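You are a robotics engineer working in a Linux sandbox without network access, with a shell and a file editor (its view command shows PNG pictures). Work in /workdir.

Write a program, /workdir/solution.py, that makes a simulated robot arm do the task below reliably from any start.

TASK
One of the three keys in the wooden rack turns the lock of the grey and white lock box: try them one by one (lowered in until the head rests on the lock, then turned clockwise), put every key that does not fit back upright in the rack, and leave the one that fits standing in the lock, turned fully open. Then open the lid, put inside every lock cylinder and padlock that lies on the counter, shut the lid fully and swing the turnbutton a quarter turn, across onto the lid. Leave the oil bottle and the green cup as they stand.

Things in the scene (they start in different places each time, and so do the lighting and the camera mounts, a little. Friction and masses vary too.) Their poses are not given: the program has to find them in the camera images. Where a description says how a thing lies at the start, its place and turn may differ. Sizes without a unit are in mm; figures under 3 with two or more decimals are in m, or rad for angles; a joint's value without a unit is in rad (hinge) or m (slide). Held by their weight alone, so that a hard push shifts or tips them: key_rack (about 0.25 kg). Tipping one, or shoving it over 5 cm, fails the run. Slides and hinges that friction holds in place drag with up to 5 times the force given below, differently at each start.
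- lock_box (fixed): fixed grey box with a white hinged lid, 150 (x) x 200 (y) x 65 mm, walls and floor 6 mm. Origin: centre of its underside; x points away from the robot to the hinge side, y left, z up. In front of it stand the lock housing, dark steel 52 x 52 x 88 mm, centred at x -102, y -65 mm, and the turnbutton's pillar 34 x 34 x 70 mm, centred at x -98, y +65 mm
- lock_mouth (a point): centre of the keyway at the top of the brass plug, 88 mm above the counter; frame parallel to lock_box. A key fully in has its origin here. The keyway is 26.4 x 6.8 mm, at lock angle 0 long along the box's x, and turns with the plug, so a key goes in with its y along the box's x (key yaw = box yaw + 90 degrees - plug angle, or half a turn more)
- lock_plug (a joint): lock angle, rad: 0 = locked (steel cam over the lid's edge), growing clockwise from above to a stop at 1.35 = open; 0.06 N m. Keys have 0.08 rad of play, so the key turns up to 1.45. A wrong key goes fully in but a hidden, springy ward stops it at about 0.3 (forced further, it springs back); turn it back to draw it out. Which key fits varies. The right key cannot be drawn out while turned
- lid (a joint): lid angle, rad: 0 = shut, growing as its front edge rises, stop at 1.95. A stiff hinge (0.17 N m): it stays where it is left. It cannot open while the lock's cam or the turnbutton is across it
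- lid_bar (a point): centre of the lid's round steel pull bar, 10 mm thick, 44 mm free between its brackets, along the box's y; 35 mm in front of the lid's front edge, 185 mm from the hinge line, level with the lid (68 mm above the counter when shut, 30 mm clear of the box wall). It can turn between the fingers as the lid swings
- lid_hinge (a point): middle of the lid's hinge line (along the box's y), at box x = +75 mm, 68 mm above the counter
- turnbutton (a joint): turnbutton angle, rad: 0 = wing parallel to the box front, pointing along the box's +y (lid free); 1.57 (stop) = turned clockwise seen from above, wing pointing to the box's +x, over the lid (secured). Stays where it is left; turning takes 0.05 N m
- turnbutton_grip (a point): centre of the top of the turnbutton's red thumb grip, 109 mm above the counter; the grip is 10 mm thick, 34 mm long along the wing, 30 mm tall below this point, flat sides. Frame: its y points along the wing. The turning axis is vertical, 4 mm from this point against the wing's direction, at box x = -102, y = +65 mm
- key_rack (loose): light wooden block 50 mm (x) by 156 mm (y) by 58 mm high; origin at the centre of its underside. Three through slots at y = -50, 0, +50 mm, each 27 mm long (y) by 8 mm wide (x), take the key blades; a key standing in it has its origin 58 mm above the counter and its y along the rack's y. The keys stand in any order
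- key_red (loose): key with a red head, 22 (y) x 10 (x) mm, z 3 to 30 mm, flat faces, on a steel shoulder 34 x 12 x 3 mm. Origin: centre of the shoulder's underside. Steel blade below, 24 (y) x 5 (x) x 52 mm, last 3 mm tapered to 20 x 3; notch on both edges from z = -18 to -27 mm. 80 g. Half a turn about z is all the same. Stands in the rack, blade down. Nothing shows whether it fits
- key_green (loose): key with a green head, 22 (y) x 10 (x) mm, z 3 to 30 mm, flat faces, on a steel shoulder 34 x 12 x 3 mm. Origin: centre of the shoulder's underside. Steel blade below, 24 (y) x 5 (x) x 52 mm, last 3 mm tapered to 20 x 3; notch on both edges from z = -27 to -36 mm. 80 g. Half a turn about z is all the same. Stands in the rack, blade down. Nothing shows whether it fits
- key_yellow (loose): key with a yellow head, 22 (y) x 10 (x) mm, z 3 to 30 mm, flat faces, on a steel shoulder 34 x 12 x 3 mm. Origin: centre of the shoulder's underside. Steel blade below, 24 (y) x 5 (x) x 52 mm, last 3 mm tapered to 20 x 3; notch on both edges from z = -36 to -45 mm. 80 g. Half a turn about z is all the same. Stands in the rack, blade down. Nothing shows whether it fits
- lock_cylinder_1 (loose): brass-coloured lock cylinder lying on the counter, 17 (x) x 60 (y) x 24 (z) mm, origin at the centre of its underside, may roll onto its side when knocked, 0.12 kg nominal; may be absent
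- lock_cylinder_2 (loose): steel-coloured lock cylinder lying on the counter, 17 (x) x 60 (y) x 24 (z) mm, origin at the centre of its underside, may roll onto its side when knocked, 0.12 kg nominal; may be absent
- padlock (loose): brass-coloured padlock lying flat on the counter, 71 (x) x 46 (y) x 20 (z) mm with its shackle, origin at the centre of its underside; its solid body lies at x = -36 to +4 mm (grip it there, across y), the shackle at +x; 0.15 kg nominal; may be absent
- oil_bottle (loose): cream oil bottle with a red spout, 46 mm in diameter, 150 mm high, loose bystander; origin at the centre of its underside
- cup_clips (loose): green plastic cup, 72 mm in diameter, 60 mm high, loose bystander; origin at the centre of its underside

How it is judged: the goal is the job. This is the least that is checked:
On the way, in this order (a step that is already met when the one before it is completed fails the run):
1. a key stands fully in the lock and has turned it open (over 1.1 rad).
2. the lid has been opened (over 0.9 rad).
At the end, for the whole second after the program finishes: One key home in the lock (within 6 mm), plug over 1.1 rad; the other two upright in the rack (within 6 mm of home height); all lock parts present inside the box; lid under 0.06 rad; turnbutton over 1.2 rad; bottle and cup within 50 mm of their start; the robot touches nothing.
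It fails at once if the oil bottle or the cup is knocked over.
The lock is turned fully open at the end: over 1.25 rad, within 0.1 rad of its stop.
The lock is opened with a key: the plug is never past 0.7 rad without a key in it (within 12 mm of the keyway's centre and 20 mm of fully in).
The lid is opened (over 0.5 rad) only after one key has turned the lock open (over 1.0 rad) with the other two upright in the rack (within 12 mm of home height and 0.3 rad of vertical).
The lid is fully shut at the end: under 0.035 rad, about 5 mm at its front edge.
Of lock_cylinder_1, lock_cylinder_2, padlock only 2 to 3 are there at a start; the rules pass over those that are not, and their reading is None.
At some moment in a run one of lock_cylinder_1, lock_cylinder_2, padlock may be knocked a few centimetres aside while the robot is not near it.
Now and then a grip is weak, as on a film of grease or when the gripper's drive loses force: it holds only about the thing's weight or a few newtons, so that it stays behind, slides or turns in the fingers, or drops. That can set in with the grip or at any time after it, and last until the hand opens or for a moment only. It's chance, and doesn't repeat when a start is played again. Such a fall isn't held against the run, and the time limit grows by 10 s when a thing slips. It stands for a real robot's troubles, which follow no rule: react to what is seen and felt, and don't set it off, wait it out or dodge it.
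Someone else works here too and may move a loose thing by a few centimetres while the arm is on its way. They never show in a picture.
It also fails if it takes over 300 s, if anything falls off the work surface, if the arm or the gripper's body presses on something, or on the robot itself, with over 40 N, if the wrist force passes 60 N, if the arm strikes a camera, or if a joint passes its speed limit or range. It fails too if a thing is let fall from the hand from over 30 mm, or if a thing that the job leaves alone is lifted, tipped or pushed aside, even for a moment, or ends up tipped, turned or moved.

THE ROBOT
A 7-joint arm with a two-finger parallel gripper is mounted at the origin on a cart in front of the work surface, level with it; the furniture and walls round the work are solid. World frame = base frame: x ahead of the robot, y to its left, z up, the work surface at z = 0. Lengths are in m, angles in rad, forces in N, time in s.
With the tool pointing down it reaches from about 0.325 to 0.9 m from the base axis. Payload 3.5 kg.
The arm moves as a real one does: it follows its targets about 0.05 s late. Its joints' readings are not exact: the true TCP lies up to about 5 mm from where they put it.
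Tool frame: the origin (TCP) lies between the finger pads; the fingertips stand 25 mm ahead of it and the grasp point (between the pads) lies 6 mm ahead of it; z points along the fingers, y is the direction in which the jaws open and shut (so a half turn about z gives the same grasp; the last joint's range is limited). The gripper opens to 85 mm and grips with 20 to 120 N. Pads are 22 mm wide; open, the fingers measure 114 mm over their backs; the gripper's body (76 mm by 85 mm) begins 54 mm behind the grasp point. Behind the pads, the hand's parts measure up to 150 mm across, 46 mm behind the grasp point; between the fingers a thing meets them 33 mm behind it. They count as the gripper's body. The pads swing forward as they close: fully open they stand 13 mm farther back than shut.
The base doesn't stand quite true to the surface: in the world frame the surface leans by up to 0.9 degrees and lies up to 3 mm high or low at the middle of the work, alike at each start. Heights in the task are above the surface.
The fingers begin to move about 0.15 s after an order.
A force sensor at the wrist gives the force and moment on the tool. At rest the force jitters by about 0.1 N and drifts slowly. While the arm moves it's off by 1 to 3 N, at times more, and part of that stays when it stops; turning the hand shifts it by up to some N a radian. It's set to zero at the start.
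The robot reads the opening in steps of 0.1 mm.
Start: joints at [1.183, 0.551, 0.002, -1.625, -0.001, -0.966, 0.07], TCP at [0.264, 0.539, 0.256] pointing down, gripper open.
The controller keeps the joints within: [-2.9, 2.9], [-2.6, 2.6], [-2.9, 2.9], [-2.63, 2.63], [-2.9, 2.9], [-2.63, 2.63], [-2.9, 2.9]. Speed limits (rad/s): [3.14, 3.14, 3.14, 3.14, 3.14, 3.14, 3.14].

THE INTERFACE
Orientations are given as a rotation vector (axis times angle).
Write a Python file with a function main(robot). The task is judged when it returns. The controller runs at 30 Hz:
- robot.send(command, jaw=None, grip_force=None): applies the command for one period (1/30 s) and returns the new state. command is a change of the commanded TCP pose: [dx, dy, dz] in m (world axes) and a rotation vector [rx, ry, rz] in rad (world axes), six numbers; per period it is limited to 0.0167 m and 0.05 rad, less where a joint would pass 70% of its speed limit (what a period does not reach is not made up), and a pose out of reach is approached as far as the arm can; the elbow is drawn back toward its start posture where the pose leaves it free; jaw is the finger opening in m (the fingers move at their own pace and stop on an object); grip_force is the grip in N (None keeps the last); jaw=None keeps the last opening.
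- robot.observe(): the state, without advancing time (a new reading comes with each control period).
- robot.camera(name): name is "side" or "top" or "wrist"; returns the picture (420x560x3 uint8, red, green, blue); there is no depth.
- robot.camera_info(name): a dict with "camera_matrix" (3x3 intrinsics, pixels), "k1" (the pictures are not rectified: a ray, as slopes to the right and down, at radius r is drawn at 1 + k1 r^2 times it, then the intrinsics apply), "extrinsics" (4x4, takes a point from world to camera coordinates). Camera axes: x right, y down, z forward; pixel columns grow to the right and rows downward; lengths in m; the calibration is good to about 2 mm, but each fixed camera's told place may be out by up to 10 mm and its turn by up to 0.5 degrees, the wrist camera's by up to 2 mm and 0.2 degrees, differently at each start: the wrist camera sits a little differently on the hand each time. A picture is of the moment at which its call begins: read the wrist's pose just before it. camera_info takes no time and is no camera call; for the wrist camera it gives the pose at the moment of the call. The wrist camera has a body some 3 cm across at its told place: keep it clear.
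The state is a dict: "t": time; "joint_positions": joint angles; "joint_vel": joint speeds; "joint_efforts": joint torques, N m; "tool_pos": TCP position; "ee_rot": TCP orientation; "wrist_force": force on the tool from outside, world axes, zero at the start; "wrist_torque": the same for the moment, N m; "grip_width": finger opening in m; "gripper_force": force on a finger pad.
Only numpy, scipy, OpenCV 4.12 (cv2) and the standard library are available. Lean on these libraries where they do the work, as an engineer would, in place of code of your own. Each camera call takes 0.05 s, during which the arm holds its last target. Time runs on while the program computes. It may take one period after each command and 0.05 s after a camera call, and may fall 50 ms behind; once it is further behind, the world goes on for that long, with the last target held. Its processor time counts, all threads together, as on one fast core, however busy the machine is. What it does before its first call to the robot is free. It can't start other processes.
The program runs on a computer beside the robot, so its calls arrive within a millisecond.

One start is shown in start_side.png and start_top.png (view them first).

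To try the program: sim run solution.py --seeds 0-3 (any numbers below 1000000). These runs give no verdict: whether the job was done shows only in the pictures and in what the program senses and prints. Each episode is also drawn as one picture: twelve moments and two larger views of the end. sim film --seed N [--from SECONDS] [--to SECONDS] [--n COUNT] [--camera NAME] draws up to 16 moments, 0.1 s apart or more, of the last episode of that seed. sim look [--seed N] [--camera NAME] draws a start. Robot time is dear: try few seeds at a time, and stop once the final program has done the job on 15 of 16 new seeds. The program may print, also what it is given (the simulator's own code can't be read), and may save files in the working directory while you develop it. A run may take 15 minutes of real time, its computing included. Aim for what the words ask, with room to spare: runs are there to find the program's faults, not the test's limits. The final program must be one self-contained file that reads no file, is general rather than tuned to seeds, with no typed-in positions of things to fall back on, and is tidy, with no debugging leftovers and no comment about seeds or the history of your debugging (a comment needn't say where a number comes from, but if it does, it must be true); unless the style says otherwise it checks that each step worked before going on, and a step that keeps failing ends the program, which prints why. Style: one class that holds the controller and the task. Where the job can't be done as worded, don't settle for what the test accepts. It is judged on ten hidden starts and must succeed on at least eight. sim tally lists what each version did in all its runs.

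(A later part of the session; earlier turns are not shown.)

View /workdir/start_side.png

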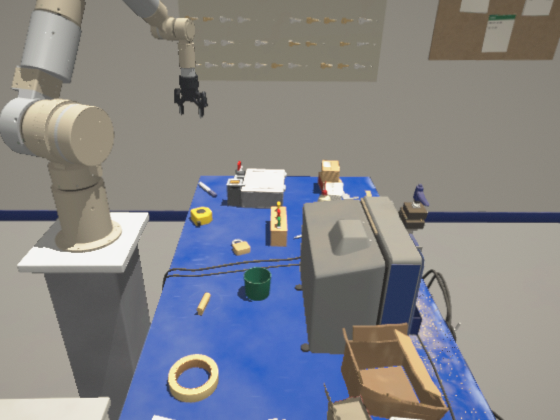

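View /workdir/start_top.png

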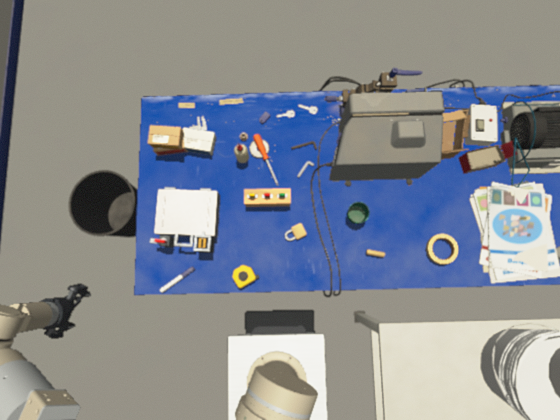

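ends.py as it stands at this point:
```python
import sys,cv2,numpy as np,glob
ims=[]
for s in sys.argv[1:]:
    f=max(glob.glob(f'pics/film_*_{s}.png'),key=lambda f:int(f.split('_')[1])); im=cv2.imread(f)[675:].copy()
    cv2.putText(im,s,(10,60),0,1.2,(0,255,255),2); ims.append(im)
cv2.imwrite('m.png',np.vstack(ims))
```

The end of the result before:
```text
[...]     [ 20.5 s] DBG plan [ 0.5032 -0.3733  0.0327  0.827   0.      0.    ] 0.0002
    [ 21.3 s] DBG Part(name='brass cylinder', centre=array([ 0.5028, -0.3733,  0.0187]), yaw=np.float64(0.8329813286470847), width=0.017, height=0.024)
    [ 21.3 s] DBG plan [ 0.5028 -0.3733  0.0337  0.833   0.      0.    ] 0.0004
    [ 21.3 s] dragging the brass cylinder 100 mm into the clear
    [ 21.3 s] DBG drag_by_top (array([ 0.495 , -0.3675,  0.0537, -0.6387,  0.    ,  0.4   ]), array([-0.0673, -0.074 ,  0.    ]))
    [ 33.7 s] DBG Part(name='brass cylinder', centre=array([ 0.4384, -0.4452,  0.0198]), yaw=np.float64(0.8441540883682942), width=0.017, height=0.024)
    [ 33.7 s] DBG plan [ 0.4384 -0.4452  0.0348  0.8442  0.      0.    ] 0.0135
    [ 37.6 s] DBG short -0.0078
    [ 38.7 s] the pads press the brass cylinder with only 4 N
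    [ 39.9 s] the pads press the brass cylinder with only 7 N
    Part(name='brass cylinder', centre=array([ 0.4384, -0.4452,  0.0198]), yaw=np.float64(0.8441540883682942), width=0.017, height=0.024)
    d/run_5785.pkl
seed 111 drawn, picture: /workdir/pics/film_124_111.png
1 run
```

```bash
cd /workdir && md5sum solution.py; sim run solution.py --seeds 113-116; python3 ends.py 113 114 115 116
```

View /workdir/m.png

```text
8a68dc4d5a9cc2a1521c6d2f28255203  solution.py
seed 113: ran (171.62 s, 1.44 s of it while the program computed)
  peaks (forces smoothed over 0.04 s; joint_speed as a share of its limit): {'wrist_N': 20.51, 'joint_speed': 0.49}
  printed:
    [  9.0 s] the box stands at x 0.556, y 0.152, turned 0.04 rad; on the counter: brass cylinder, padlock
    [ 28.3 s] the yellow key does not fit
    [ 57.9 s] the red key does not fit
    [ 89.2 s] the green key fits
    [106.0 s] the lid is open
    [126.5 s] the padlock is in the box
    [143.0 s] the brass cylinder is in the box
    [158.9 s] the lid is shut
    [170.3 s] the turnbutton is across the lid: the job is done
seed 114: ran (182.56 s, 1.62 s of it while the program computed)
  peaks (forces smoothed over 0.04 s; joint_speed as a share of its limit): {'wrist_N': 25.35, 'joint_speed': 0.48}; upsets: ['lock_cylinder_2 knocked at 9.5 s']
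  printed:
    [  8.6 s] the box stands at x 0.587, y 0.228, turned 0.08 rad; on the counter: steel cylinder, padlock
    [ 28.3 s] the red key does not fit
    [ 57.7 s] the yellow key does not fit
    [ 89.4 s] the green key fits
    [106.3 s] the lid is open
    [111.5 s] dragging the padlock 50 mm into the clear
    [134.1 s] the padlock is in the box
    [154.0 s] the steel cylinder is in the box
    [170.0 s] the lid is shut
    [181.2 s] the turnbutton is across the lid: the job is done
seed 115: ran (145.03 s, 1.4 s of it while the program computed)
  peaks (forces smoothed over 0.04 s; joint_speed as a share of its limit): {'wrist_N': 23.44, 'joint_speed': 0.49}; upsets: ['lock_cylinder_1 knocked at 36.5 s']
  printed:
    [  8.5 s] the box stands at x 0.510, y 0.283, turned 0.13 rad; on the counter: brass cylinder, padlock
    [ 17.6 s] the pads press the key's head with only 4 N
    [ 28.3 s] the green key does not fit
    [ 59.5 s] the yellow key fits
    [ 76.3 s] the lid is open
    [100.1 s] the padlock is in the box
    [116.8 s] the brass cylinder is in the box
    [133.3 s] the lid is shut
    [143.7 s] the turnbutton is across the lid: the job is done
seed 116: ran (145.37 s, 1.51 s of it while the program computed)
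  peaks (forces smoothed over 0.04 s; joint_speed as a share of its limit): {'wrist_N': 20.86, 'joint_speed': 0.5}; upsets: ['lock_cylinder_2 knocked at 50.4 s']
  printed:
    [  8.5 s] the box stands at x 0.529, y 0.323, turned 0.15 rad; on the counter: steel cylinder, brass cylinder
    [ 27.5 s] the yellow key does not fit
    [ 59.4 s] the green key fits
    [ 76.3 s] the lid is open
    [ 98.1 s] the steel cylinder is in the box
    [116.8 s] the brass cylinder is in the box
    [133.4 s] the lid is shut
    [144.0 s] the turnbutton is across the lid: the job is done
seed 113 drawn, picture: /workdir/pics/film_128_113.png
seed 114 drawn, picture: /workdir/pics/film_128_114.png
seed 115 drawn, picture: /workdir/pics/film_128_115.png
seed 116 drawn, picture: /workdir/pics/film_128_116.png
4 run
```

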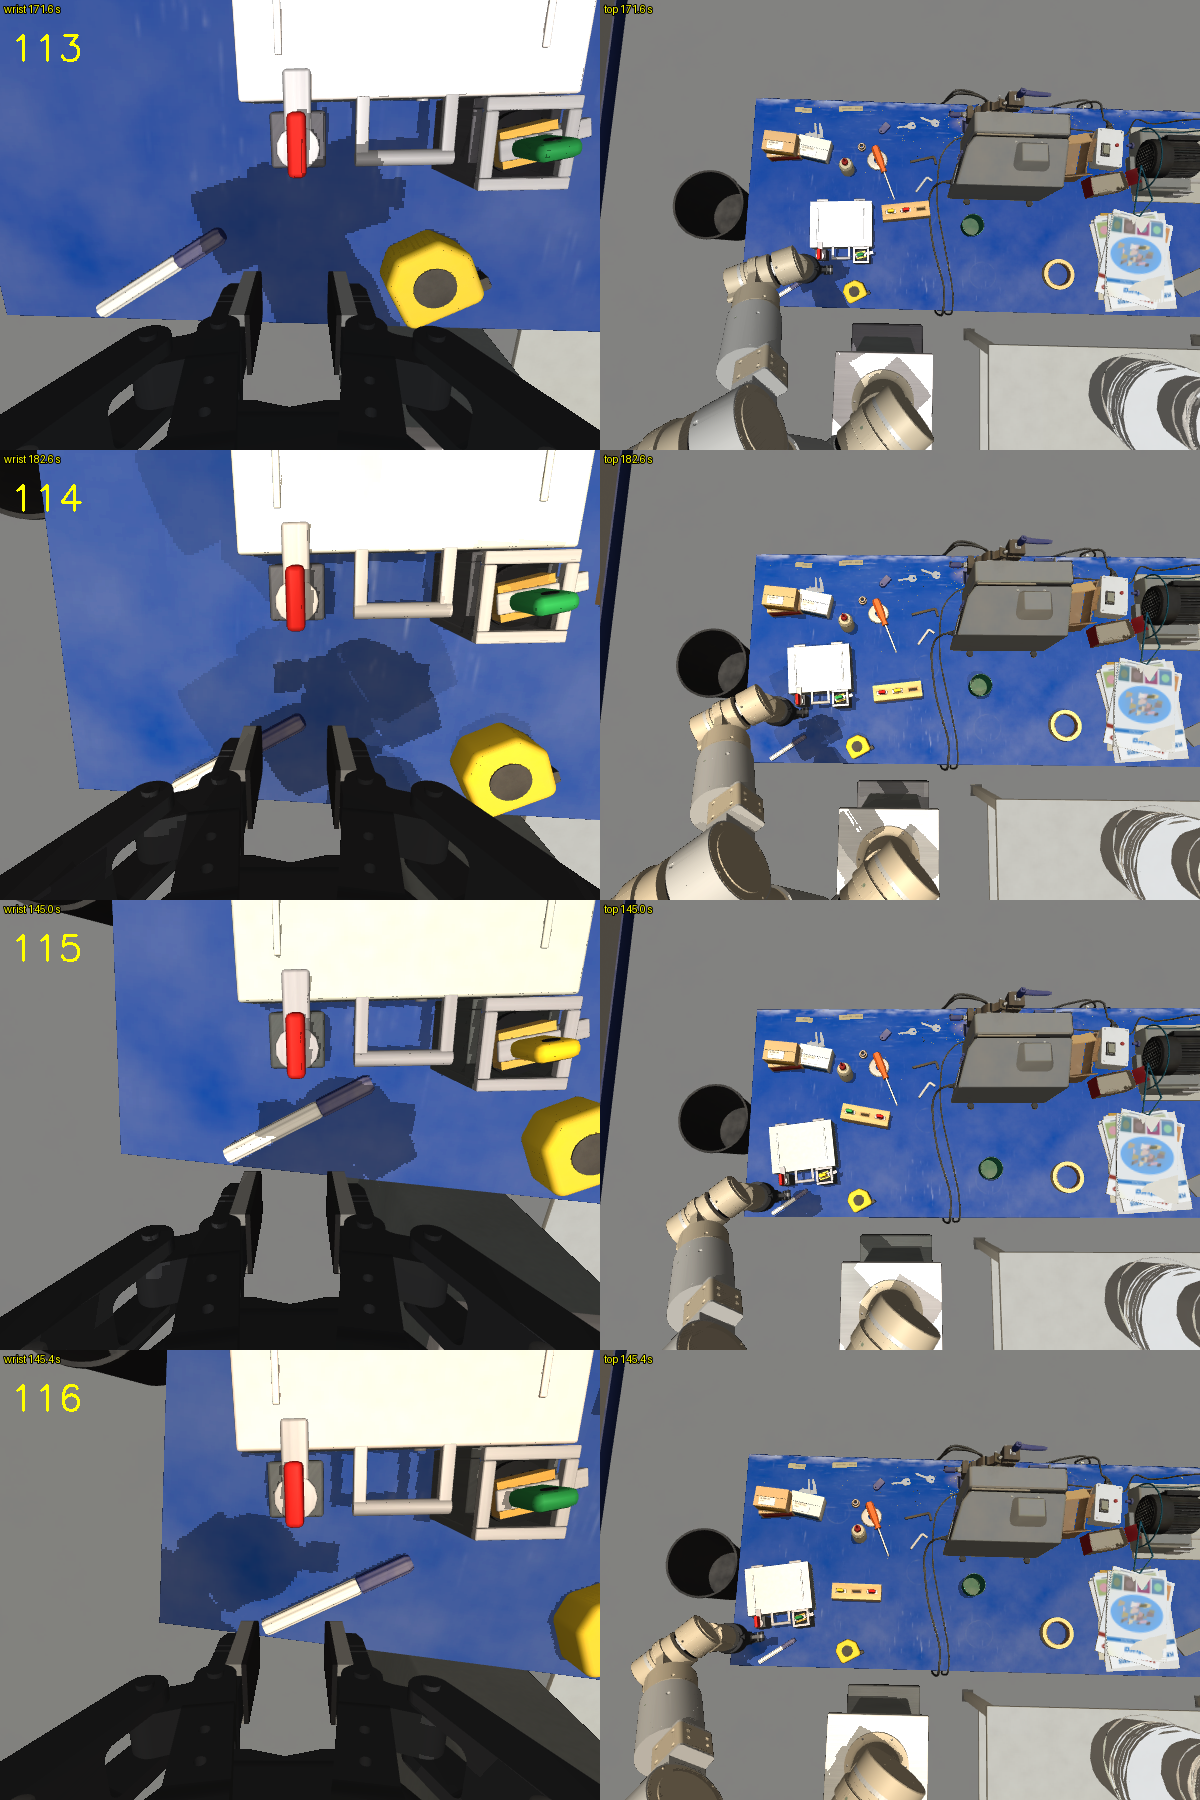

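```bash
cd /workdir && sim run solution.py --seeds 117-120; python3 ends.py 117 118 119 120
```

View /workdir/m.png

```text
seed 117: ran (165.6 s, 1.77 s of it while the program computed)
  peaks (forces smoothed over 0.04 s; joint_speed as a share of its limit): {'wrist_N': 18.78, 'joint_speed': 0.5}; upsets: ['lock_cylinder_1 knocked at 53.0 s', 'lock_cylinder_1 was moved 29 mm at 82.3 s']
  printed:
    [  8.3 s] the box stands at x 0.551, y 0.338, turned -0.06 rad; on the counter: steel cylinder, brass cylinder, padlock
    [ 28.2 s] the yellow key does not fit
    [ 61.4 s] the red key fits
    [ 78.2 s] the lid is open
    [ 99.9 s] the padlock is in the box
    [117.1 s] the steel cylinder is in the box
    [136.1 s] the brass cylinder is in the box
    [152.3 s] the lid is shut
    [164.2 s] the turnbutton is across the lid: the job is done
seed 118: ran (165.06 s, 1.79 s of it while the program computed)
  peaks (forces smoothed over 0.04 s; joint_speed as a share of its limit): {'wrist_N': 22.22, 'joint_speed': 0.5}; upsets: ['lock_cylinder_1 was moved 15 mm at 12.5 s', 'lock_cylinder_2 knocked at 25.1 s']
  printed:
    [  8.6 s] the box stands at x 0.531, y 0.269, turned -0.12 rad; on the counter: brass cylinder, steel cylinder, padlock
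    [ 28.4 s] the red key does not fit
    [ 61.1 s] the green key fits
    [ 77.9 s] the lid is open
    [ 98.1 s] the padlock is in the box
    [115.8 s] the brass cylinder is in the box
    [135.7 s] the steel cylinder is in the box
    [152.6 s] the lid is shut
    [163.7 s] the turnbutton is across the lid: the job is done
seed 119: ran (194.53 s, 1.85 s of it while the program computed)
  peaks (forces smoothed over 0.04 s; joint_speed as a share of its limit): {'wrist_N': 24.73, 'joint_speed': 0.5}; upsets: ['lock_cylinder_2 knocked at 41.6 s', 'lock_cylinder_1 was moved 27 mm at 129.0 s']
  printed:
    [  8.8 s] the box stands at x 0.592, y 0.154, turned -0.15 rad; on the counter: steel cylinder, brass cylinder, padlock
    [ 18.5 s] the pads press the key's head with only 5 N
    [ 29.5 s] the yellow key does not fit
    [ 58.2 s] the green key does not fit
    [ 90.6 s] the red key fits
    [107.2 s] the lid is open
    [126.5 s] the padlock is in the box
    [145.4 s] the steel cylinder is in the box
    [165.1 s] the brass cylinder is in the box
    [181.5 s] the lid is shut
    [193.2 s] the turnbutton is across the lid: the job is done
seed 120: ran (142.79 s, 2.09 s of it while the program computed)
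  peaks (forces smoothed over 0.04 s; joint_speed as a share of its limit): {'wrist_N': 24.92, 'joint_speed': 0.5}
  printed:
    [  8.6 s] the box stands at x 0.520, y 0.297, turned 0.07 rad; on the counter: steel cylinder, brass cylinder, padlock
    [ 30.3 s] the red key fits
    [ 47.1 s] the lid is open
    [ 52.7 s] dragging the padlock 20 mm into the clear
    [ 76.9 s] the padlock is in the box
    [ 94.1 s] the steel cylinder is in the box
    [113.0 s] the brass cylinder is in the box
    [129.6 s] the lid is shut
    [141.4 s] the turnbutton is across the lid: the job is done
seed 117 drawn, picture: /workdir/pics/film_132_117.png
seed 118 drawn, picture: /workdir/pics/film_132_118.png
seed 119 drawn, picture: /workdir/pics/film_132_119.png
seed 120 drawn, picture: /workdir/pics/film_132_120.png
4 run
```

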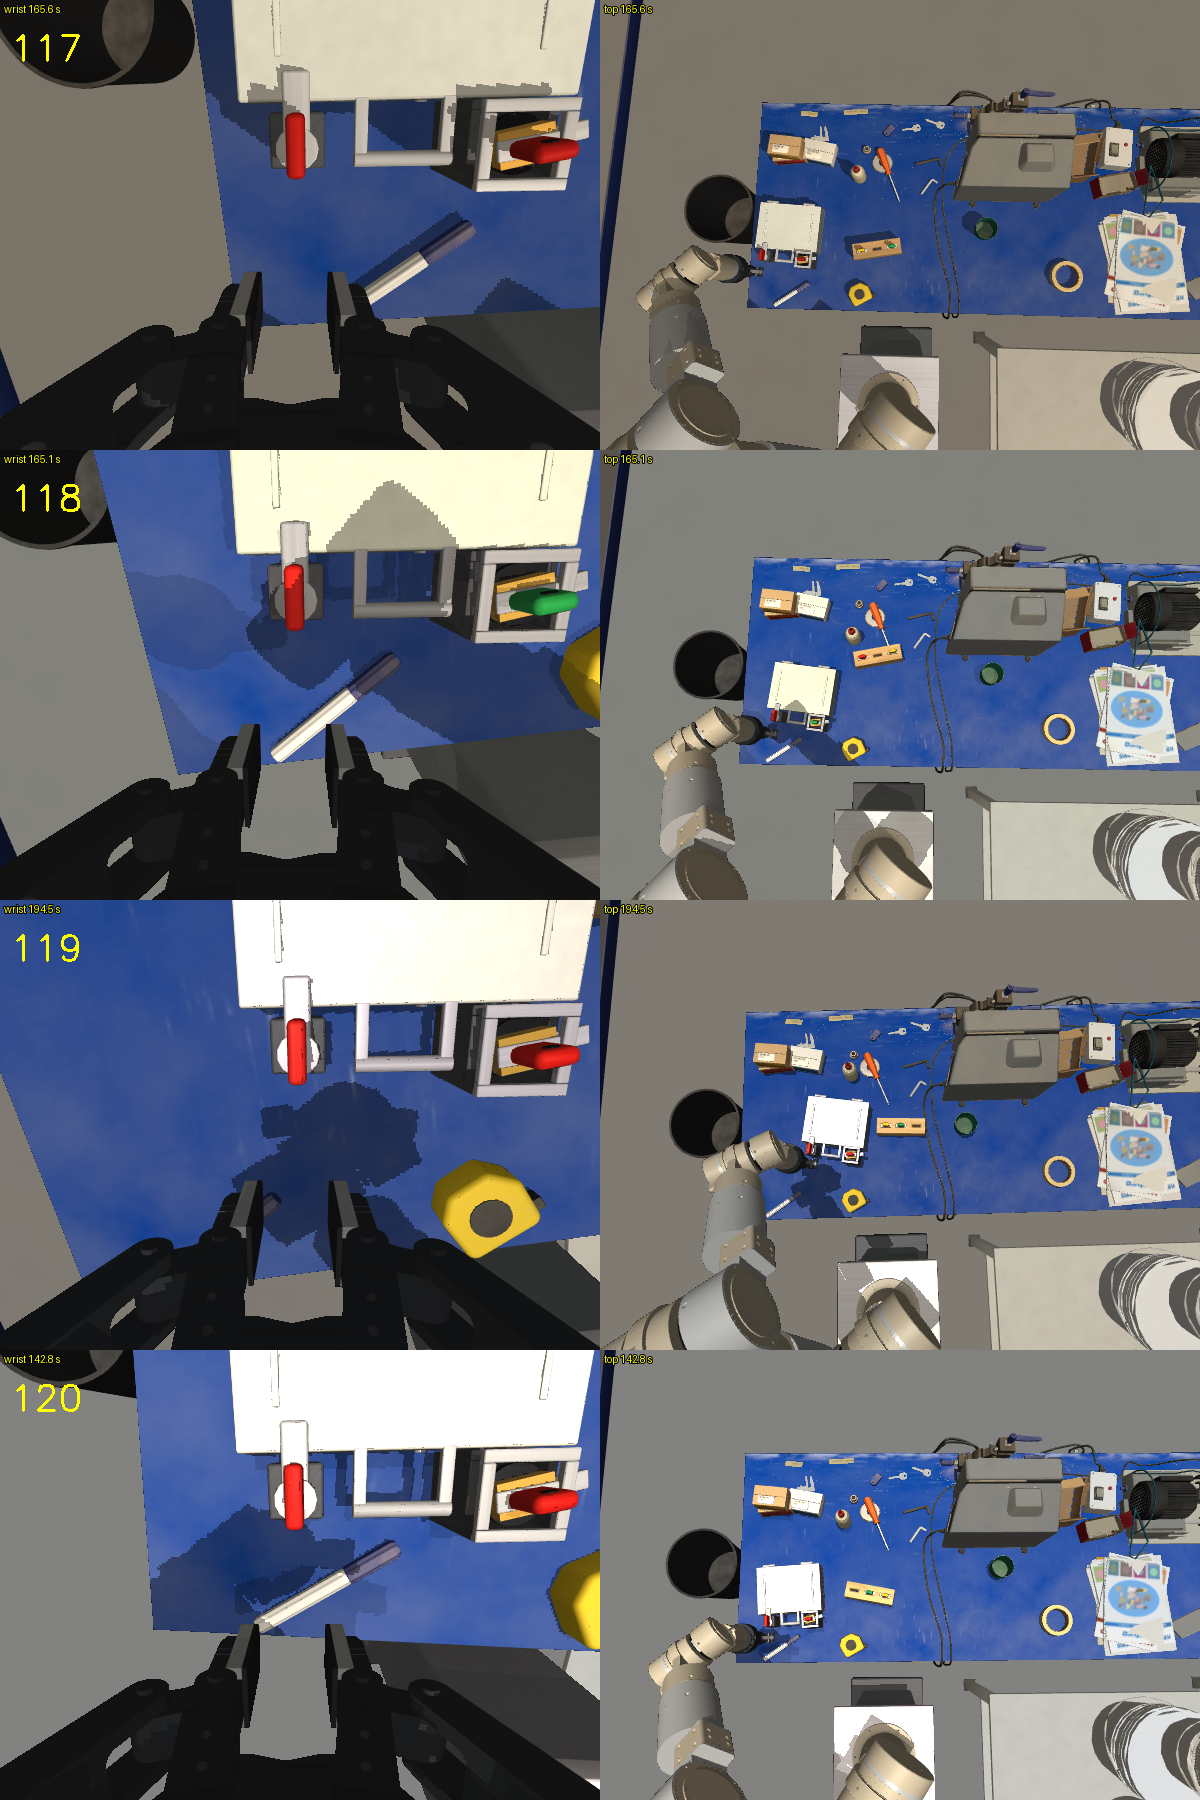

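```bash
cd /workdir && sim run solution.py --seeds 121-124; python3 ends.py 121 122 123 124; sim look --seed 118 --camera top; sim film --seed 118 --from 0 --to 165 --n 2 --camera top
```

View /workdir/m.png

```text
seed 121: ran (202.21 s, 1.82 s of it while the program computed)
  peaks (forces smoothed over 0.04 s; joint_speed as a share of its limit): {'wrist_N': 16.84, 'joint_speed': 0.5}; upsets: ['lock_cylinder_2 knocked at 62.5 s', 'lock_cylinder_1 was moved 15 mm at 135.6 s']
  printed:
    [  8.2 s] the box stands at x 0.535, y 0.338, turned 0.03 rad; on the counter: steel cylinder, brass cylinder, padlock
    [ 27.6 s] the red key does not fit
    [ 62.9 s] the green key does not fit
    [ 81.7 s] the pads press the key's head with only 9 N
    [ 95.9 s] the yellow key fits
    [112.7 s] the lid is open
    [132.6 s] the padlock is in the box
    [153.3 s] the steel cylinder is in the box
    [172.8 s] the brass cylinder is in the box
    [189.4 s] the lid is shut
    [200.9 s] the turnbutton is across the lid: the job is done
seed 122: ran (124.05 s, 1.67 s of it while the program computed)
  peaks (forces smoothed over 0.04 s; joint_speed as a share of its limit): {'wrist_N': 20.95, 'joint_speed': 0.49}; upsets: ['padlock knocked at 40.2 s', 'lock_cylinder_2 was moved 25 mm at 77.4 s']
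  printed:
    [  8.6 s] the box stands at x 0.548, y 0.281, turned 0.03 rad; on the counter: steel cylinder, padlock
    [ 30.6 s] the green key fits
    [ 47.5 s] the lid is open
    [ 52.0 s] dragging the padlock 30 mm into the clear
    [ 75.0 s] the padlock is in the box
    [ 94.3 s] the steel cylinder is in the box
    [110.7 s] the lid is shut
    [122.7 s] the turnbutton is across the lid: the job is done
seed 123: ran (115.48 s, 1.4 s of it while the program computed)
  peaks (forces smoothed over 0.04 s; joint_speed as a share of its limit): {'wrist_N': 19.73, 'joint_speed': 0.5}; upsets: ['lock_cylinder_1 was moved 18 mm at 51.3 s', 'lock_cylinder_2 knocked at 67.0 s']
  printed:
    [  8.6 s] the box stands at x 0.547, y 0.249, turned -0.13 rad; on the counter: steel cylinder, brass cylinder
    [ 30.6 s] the red key fits
    [ 47.4 s] the lid is open
    [ 68.2 s] the steel cylinder is in the box
    [ 86.8 s] the brass cylinder is in the box
    [103.5 s] the lid is shut
    [114.1 s] the turnbutton is across the lid: the job is done
seed 124: ran (130.07 s, 1.54 s of it while the program computed)
  peaks (forces smoothed over 0.04 s; joint_speed as a share of its limit): {'wrist_N': 29.88, 'joint_speed': 0.5}; upsets: ['lock_cylinder_2 knocked at 27.3 s']
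  printed:
    [  8.6 s] the box stands at x 0.530, y 0.275, turned -0.09 rad; on the counter: brass cylinder, steel cylinder
    [ 31.1 s] the green key fits
    [ 47.9 s] the lid is open
    [ 53.1 s] dragging the brass cylinder 30 mm into the clear
    [ 69.6 s] the pads press the brass cylinder with only 6 N
    [ 81.3 s] the brass cylinder is in the box
    [100.8 s] the steel cylinder is in the box
    [117.8 s] the lid is shut
    [128.7 s] the turnbutton is across the lid: the job is done
seed 121 drawn, picture: /workdir/pics/film_136_121.png
seed 122 drawn, picture: /workdir/pics/film_136_122.png
seed 123 drawn, picture: /workdir/pics/film_136_123.png
seed 124 drawn, picture: /workdir/pics/film_136_124.png
4 run
picture: /workdir/pics/look_19.png
picture: /workdir/pics/part_5_118.png
```

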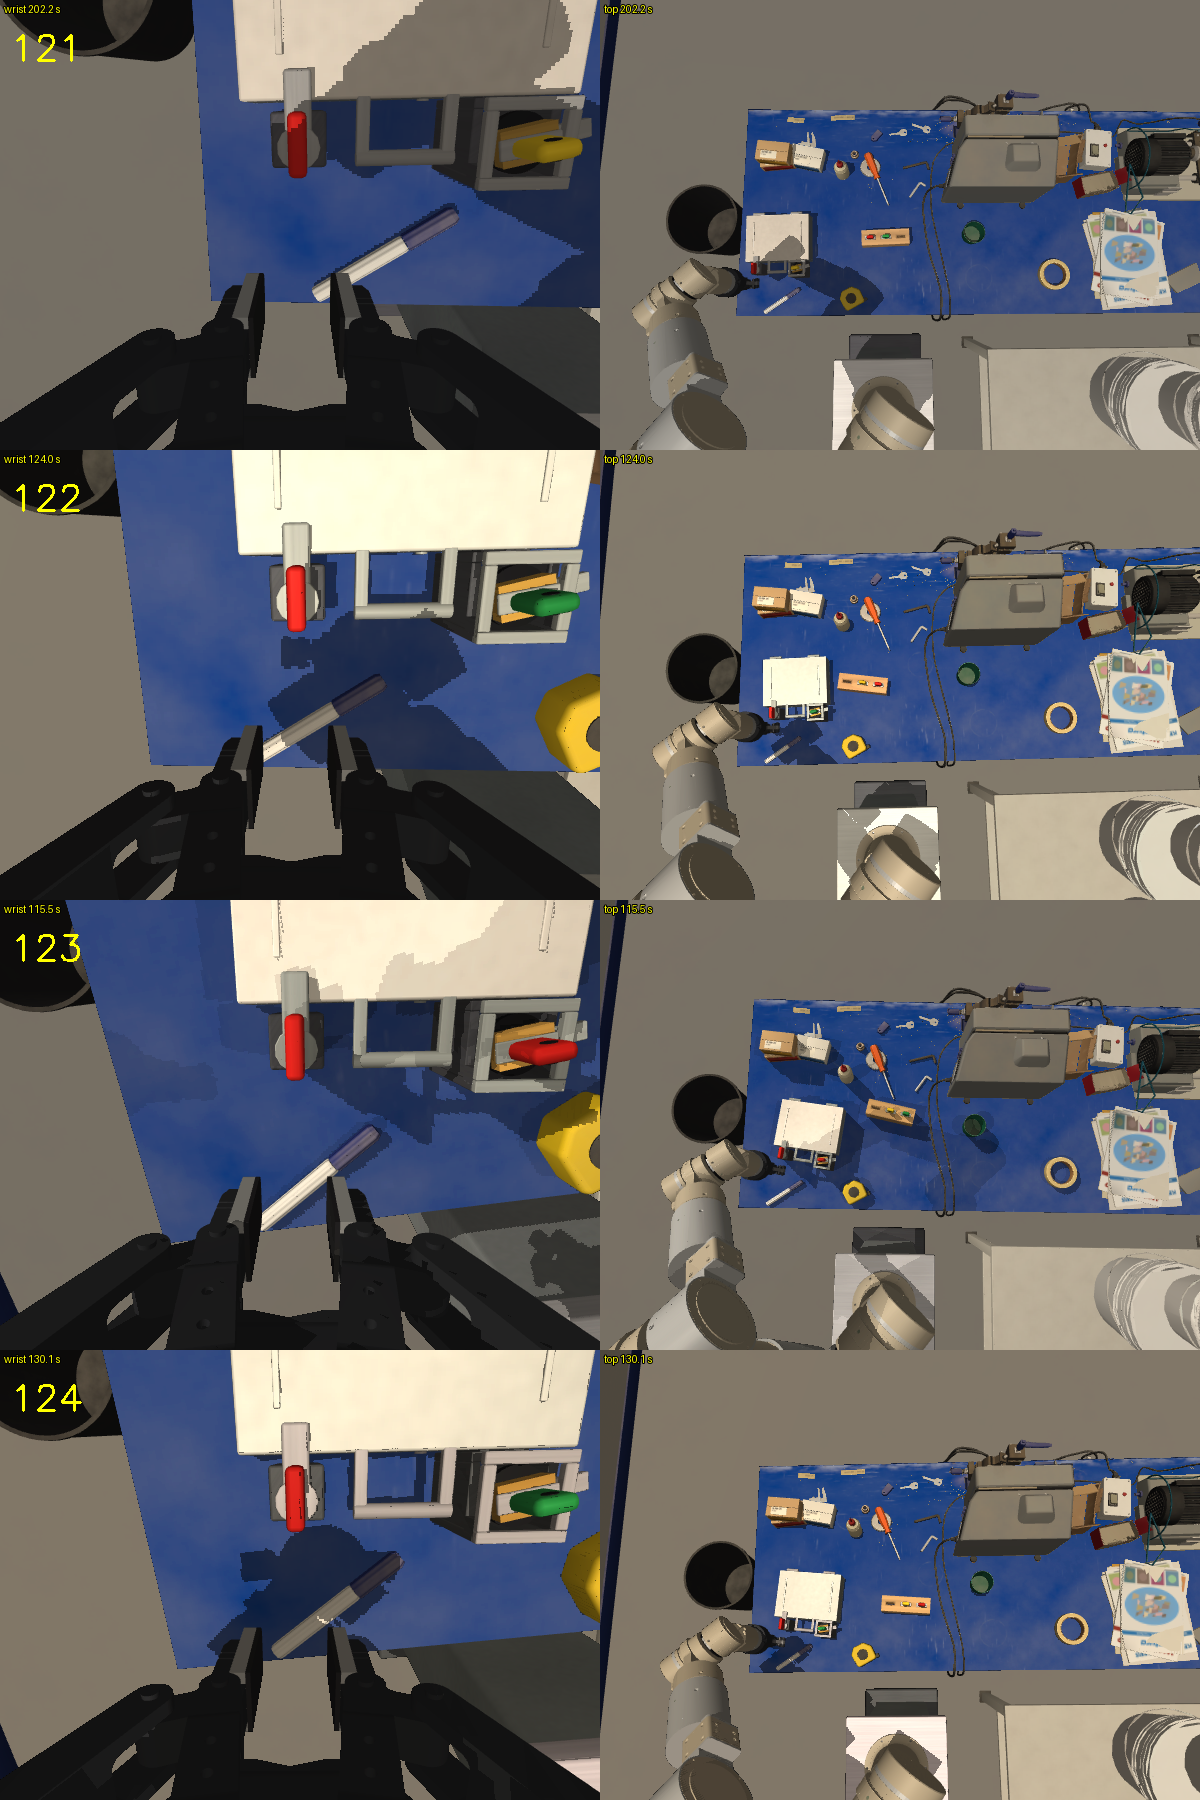

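```bash
cd /workdir && sim run solution.py --seeds 125-128; python3 ends.py 125 126 127 128; python3 -c "
import cv2;print(cv2.imread('pics/part_5_118.png').shape)"
```

View /workdir/m.png

```text
seed 125: ran (178.34 s, 1.49 s of it while the program computed)
  peaks (forces smoothed over 0.04 s; joint_speed as a share of its limit): {'wrist_N': 21.09, 'joint_speed': 0.5}; upsets: ['lock_cylinder_1 was moved 32 mm at 110.1 s']
  printed:
    [  8.5 s] the box stands at x 0.490, y 0.264, turned -0.13 rad; on the counter: brass cylinder, steel cylinder
    [ 27.7 s] the red key does not fit
    [ 56.9 s] the green key does not fit
    [ 89.1 s] the yellow key fits
    [106.0 s] the lid is open
    [128.2 s] the brass cylinder is in the box
    [148.7 s] the steel cylinder is in the box
    [165.6 s] the lid is shut
    [177.0 s] the turnbutton is across the lid: the job is done
seed 126: ran (116.21 s, 1.52 s of it while the program computed)
  peaks (forces smoothed over 0.04 s; joint_speed as a share of its limit): {'wrist_N': 22.27, 'joint_speed': 0.5}; upsets: ['lock_cylinder_2 knocked at 25.3 s', 'lock_cylinder_2 was moved 18 mm at 51.3 s']
  printed:
    [  8.5 s] the box stands at x 0.521, y 0.334, turned 0.19 rad; on the counter: steel cylinder, padlock
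    [ 30.2 s] the green key fits
    [ 46.9 s] the lid is open
    [ 68.3 s] the padlock is in the box
    [ 87.0 s] the steel cylinder is in the box
    [103.4 s] the lid is shut
    [114.9 s] the turnbutton is across the lid: the job is done
seed 127: ran (190.02 s, 1.77 s of it while the program computed)
  peaks (forces smoothed over 0.04 s; joint_speed as a share of its limit): {'wrist_N': 20.08, 'joint_speed': 0.51}; upsets: ['padlock knocked at 31.7 s']
  printed:
    [  8.6 s] the box stands at x 0.532, y 0.277, turned 0.16 rad; on the counter: brass cylinder, steel cylinder, padlock
    [ 26.8 s] the red key does not fit
    [ 55.2 s] the green key does not fit
    [ 86.3 s] the yellow key fits
    [103.1 s] the lid is open
    [123.2 s] the padlock is in the box
    [141.7 s] the brass cylinder is in the box
    [161.0 s] the steel cylinder is in the box
    [177.3 s] the lid is shut
    [188.7 s] the turnbutton is across the lid: the job is done
seed 128: ran (164.47 s, 1.43 s of it while the program computed)
  peaks (forces smoothed over 0.04 s; joint_speed as a share of its limit): {'wrist_N': 25.6, 'joint_speed': 0.5}
  printed:
    [  8.6 s] the box stands at x 0.520, y 0.264, turned -0.04 rad; on the counter: brass cylinder, steel cylinder
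    [ 20.4 s] try the green key: the key stayed behind
    [ 37.0 s] the green key does not fit
    [ 77.1 s] the red key fits
    [ 93.9 s] the lid is open
    [113.1 s] the brass cylinder is in the box
    [132.8 s] the steel cylinder is in the box
    [149.7 s] the lid is shut
    [160.8 s] turn the turnbutton: the turnbutton is not to be seen
    [161.4 s] turn the turnbutton: the turnbutton is not to be seen
    [161.9 s] turn the turnbutton: the turnbutton is not to be seen
    [162.5 s] turn the turnbutton: the turnbutton is not to be seen
    [163.1 s] turn the turnbutton: the turnbutton is not to be seen
    [163.1 s] stopped: could not turn the turnbutton: the turnbutton is not to be seen
seed 125 drawn, picture: /workdir/pics/film_140_125.png
seed 126 drawn, picture: /workdir/pics/film_140_126.png
seed 127 drawn, picture: /workdir/pics/film_140_127.png
seed 128 drawn, picture: /workdir/pics/film_140_128.png
4 run
(450, 1200, 3)
```

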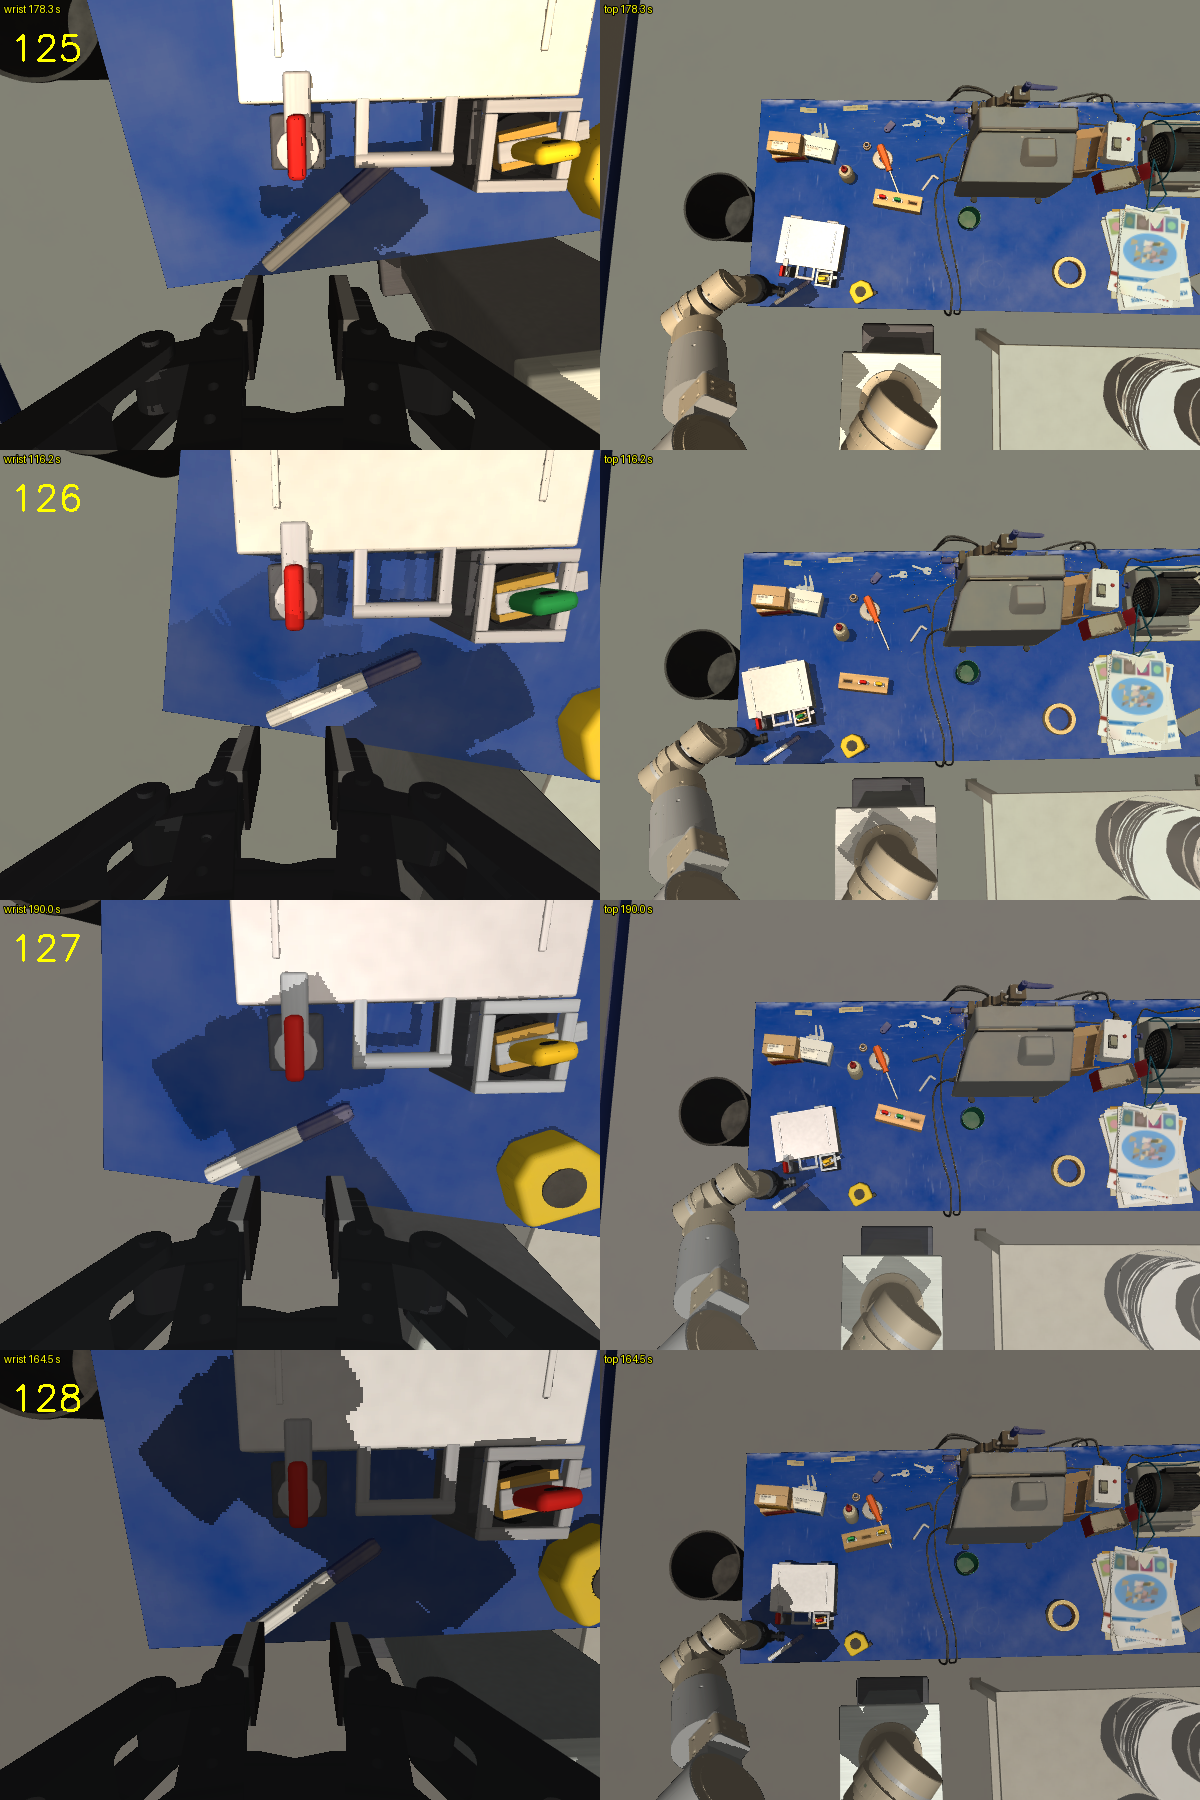

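```bash
cd /workdir && for s in $(seq 113 128); do sim film --seed $s --from 0 --to 299 --n 2 --camera top; done > films.txt 2>&1; head -3 films.txt; python3 - <<'EOF'
import cv2,numpy as np,re
T=[]
for f in re.findall(r'/workdir/\S+png',open('films.txt').read()):
    im=cv2.imread(f); a,b=im[:,:600],im[:,600:]
    d=np.clip(cv2.absdiff(a,b).max(-1).astype(int)*3,0,255).astype(np.uint8)
    o=np.maximum(b//3,np.dstack([d*0,d,d]))[125:325,150:550].copy(); cv2.putText(o,f[-7:-4],(3,15),0,.5,(255,255,255),2); T.append(o)
cv2.imwrite('m.png',np.vstack([np.hstack(T[i:i+4]) for i in range(0,16,4)]))
EOF
```

View /workdir/m.png

```text
picture: /workdir/pics/part_6_113.png
picture: /workdir/pics/part_7_114.png
picture: /workdir/pics/part_8_115.png
```

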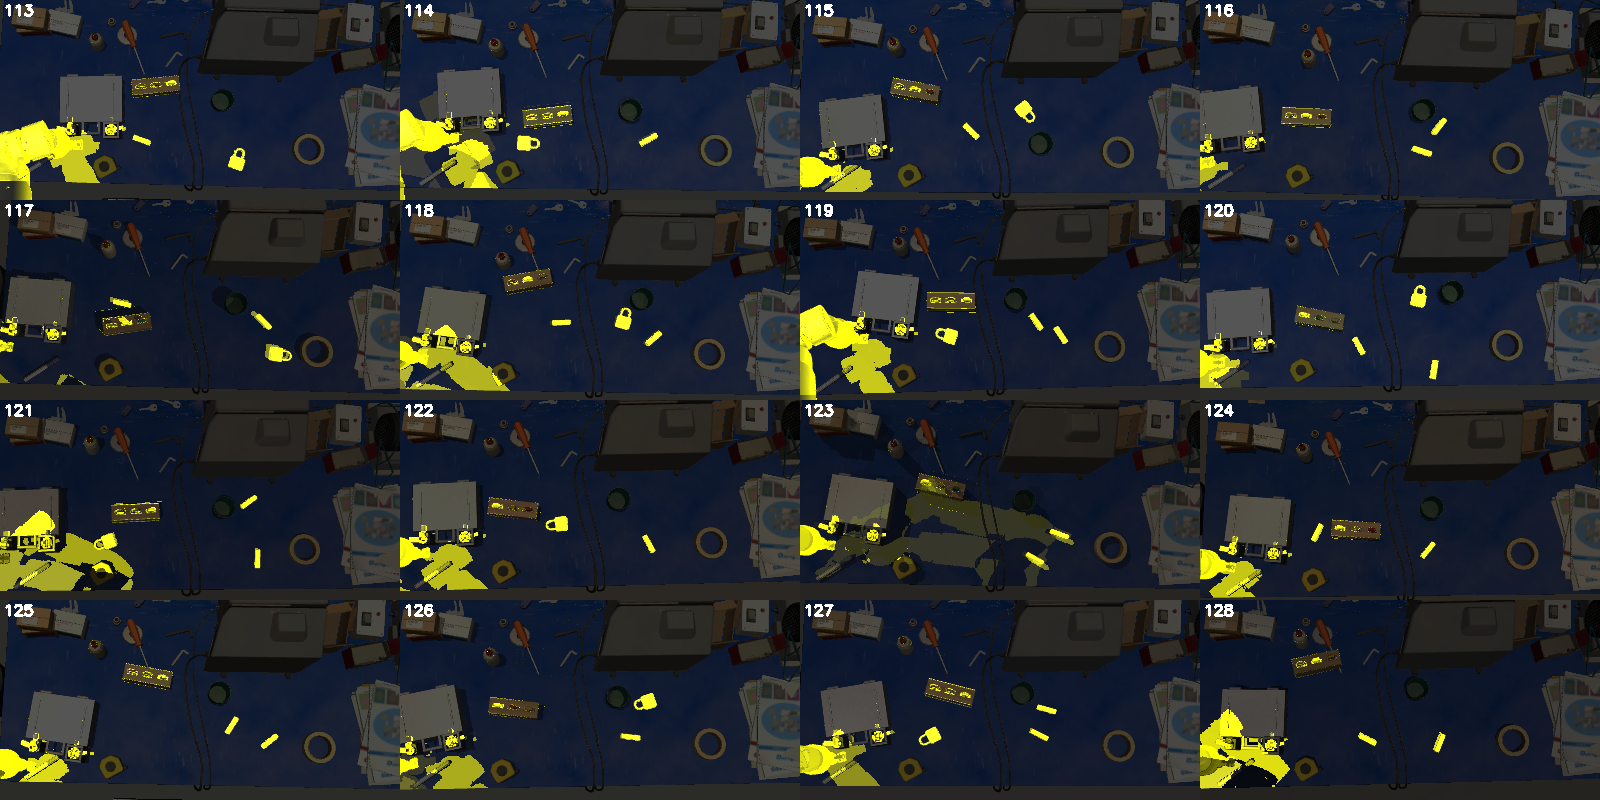

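```bash
cd /workdir && md5sum solution.py; grep -n -i 'DBG\|seed\|pickle\|open(\|TODO' solution.py; awk 'length>120{print FNR}' solution.py; grep -n '^import\|^from\|^class' solution.py; python3 - <<'EOF'
import ast,re
s=open('solution.py').read(); t=ast.parse(s)
names=[n.name for n in ast.walk(t) if isinstance(n,ast.FunctionDef)]+[x.id for n in t.body if isinstance(n,ast.Assign) for tt in n.targets for x in ast.walk(tt) if isinstance(x,ast.Name)]
print([n for n in names if len(re.findall(r'\b'+n+r'\b',s))<2])
for f in ast.walk(t):
    if isinstance(f,ast.FunctionDef):
        st={x.id for x in ast.walk(f) if isinstance(x,ast.Name) and isinstance(x.ctx,ast.Store)}|{a.arg for a in f.args.args}
        ld={x.id for x in ast.walk(f) if isinstance(x,ast.Name) and isinstance(x.ctx,ast.Load)}
        if st-ld-{'_'}: print(f.name,st-ld)
EOF
sim tally | tail -25
```

```text
8a68dc4d5a9cc2a1521c6d2f28255203  solution.py
6:from collections import namedtuple
7:from itertools import product
9:import cv2
10:import numpy as np
11:from scipy.optimize import least_squares
12:from scipy.spatial import cKDTree
13:from scipy.spatial.transform import Rotation
521:class LockBoxJob:
['main', '__init__']
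versions 1-20: 57 runs
version 21, e9.py: 1 runs, on seeds 102; peak wrist force 30 N, highest fall 0 mm, largest shift of a thing to be left alone 0 mm
version 22, solution.py: 4 runs, on seeds 104-107; peak wrist force 20 N, highest fall 0 mm, largest shift of a thing to be left alone 0 mm
version 23, e9.py: 1 runs, on seeds 106; peak wrist force 4 N, highest fall 0 mm, largest shift of a thing to be left alone 0 mm
version 24, solution.py: 4 runs, on seeds 106,108-110; peak wrist force 60 N, highest fall 0 mm, largest shift of a thing to be left alone 0 mm
version 25, grab.py: 43 runs, on seeds 102,108-109,200-239; peak wrist force 0 N, highest fall 0 mm, largest shift of a thing to be left alone 0 mm
version 26, e10.py: 6 runs, on seeds 108,203,205,219,228,233; peak wrist force 2 N, highest fall 0 mm, largest shift of a thing to be left alone 0 mm
version 27, solution.py: 4 runs, on seeds 108-109,111-112; peak wrist force 23 N, highest fall 2 mm, largest shift of a thing to be left alone 0 mm
version 28, e11.py: 1 runs, on seeds 111; peak wrist force 10 N, highest fall 1 mm, largest shift of a thing to be left alone 0 mm
version 29, e11.py: 1 runs, on seeds 111; peak wrist force 20 N, highest fall 0 mm, largest shift of a thing to be left alone 0 mm
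version 30, e11.py: 1 runs, on seeds 111; peak wrist force 13 N, highest fall 0 mm, largest shift of a thing to be left alone 0 mm
version 31, e11.py: 1 runs, on seeds 111; peak wrist force 13 N, highest fall 0 mm, largest shift of a thing to be left alone 0 mm
version 32, solution.py as it stands: 16 runs, on seeds 113-128; peak wrist force 30 N, highest fall 12 mm, largest shift of a thing to be left alone 0 mm
```

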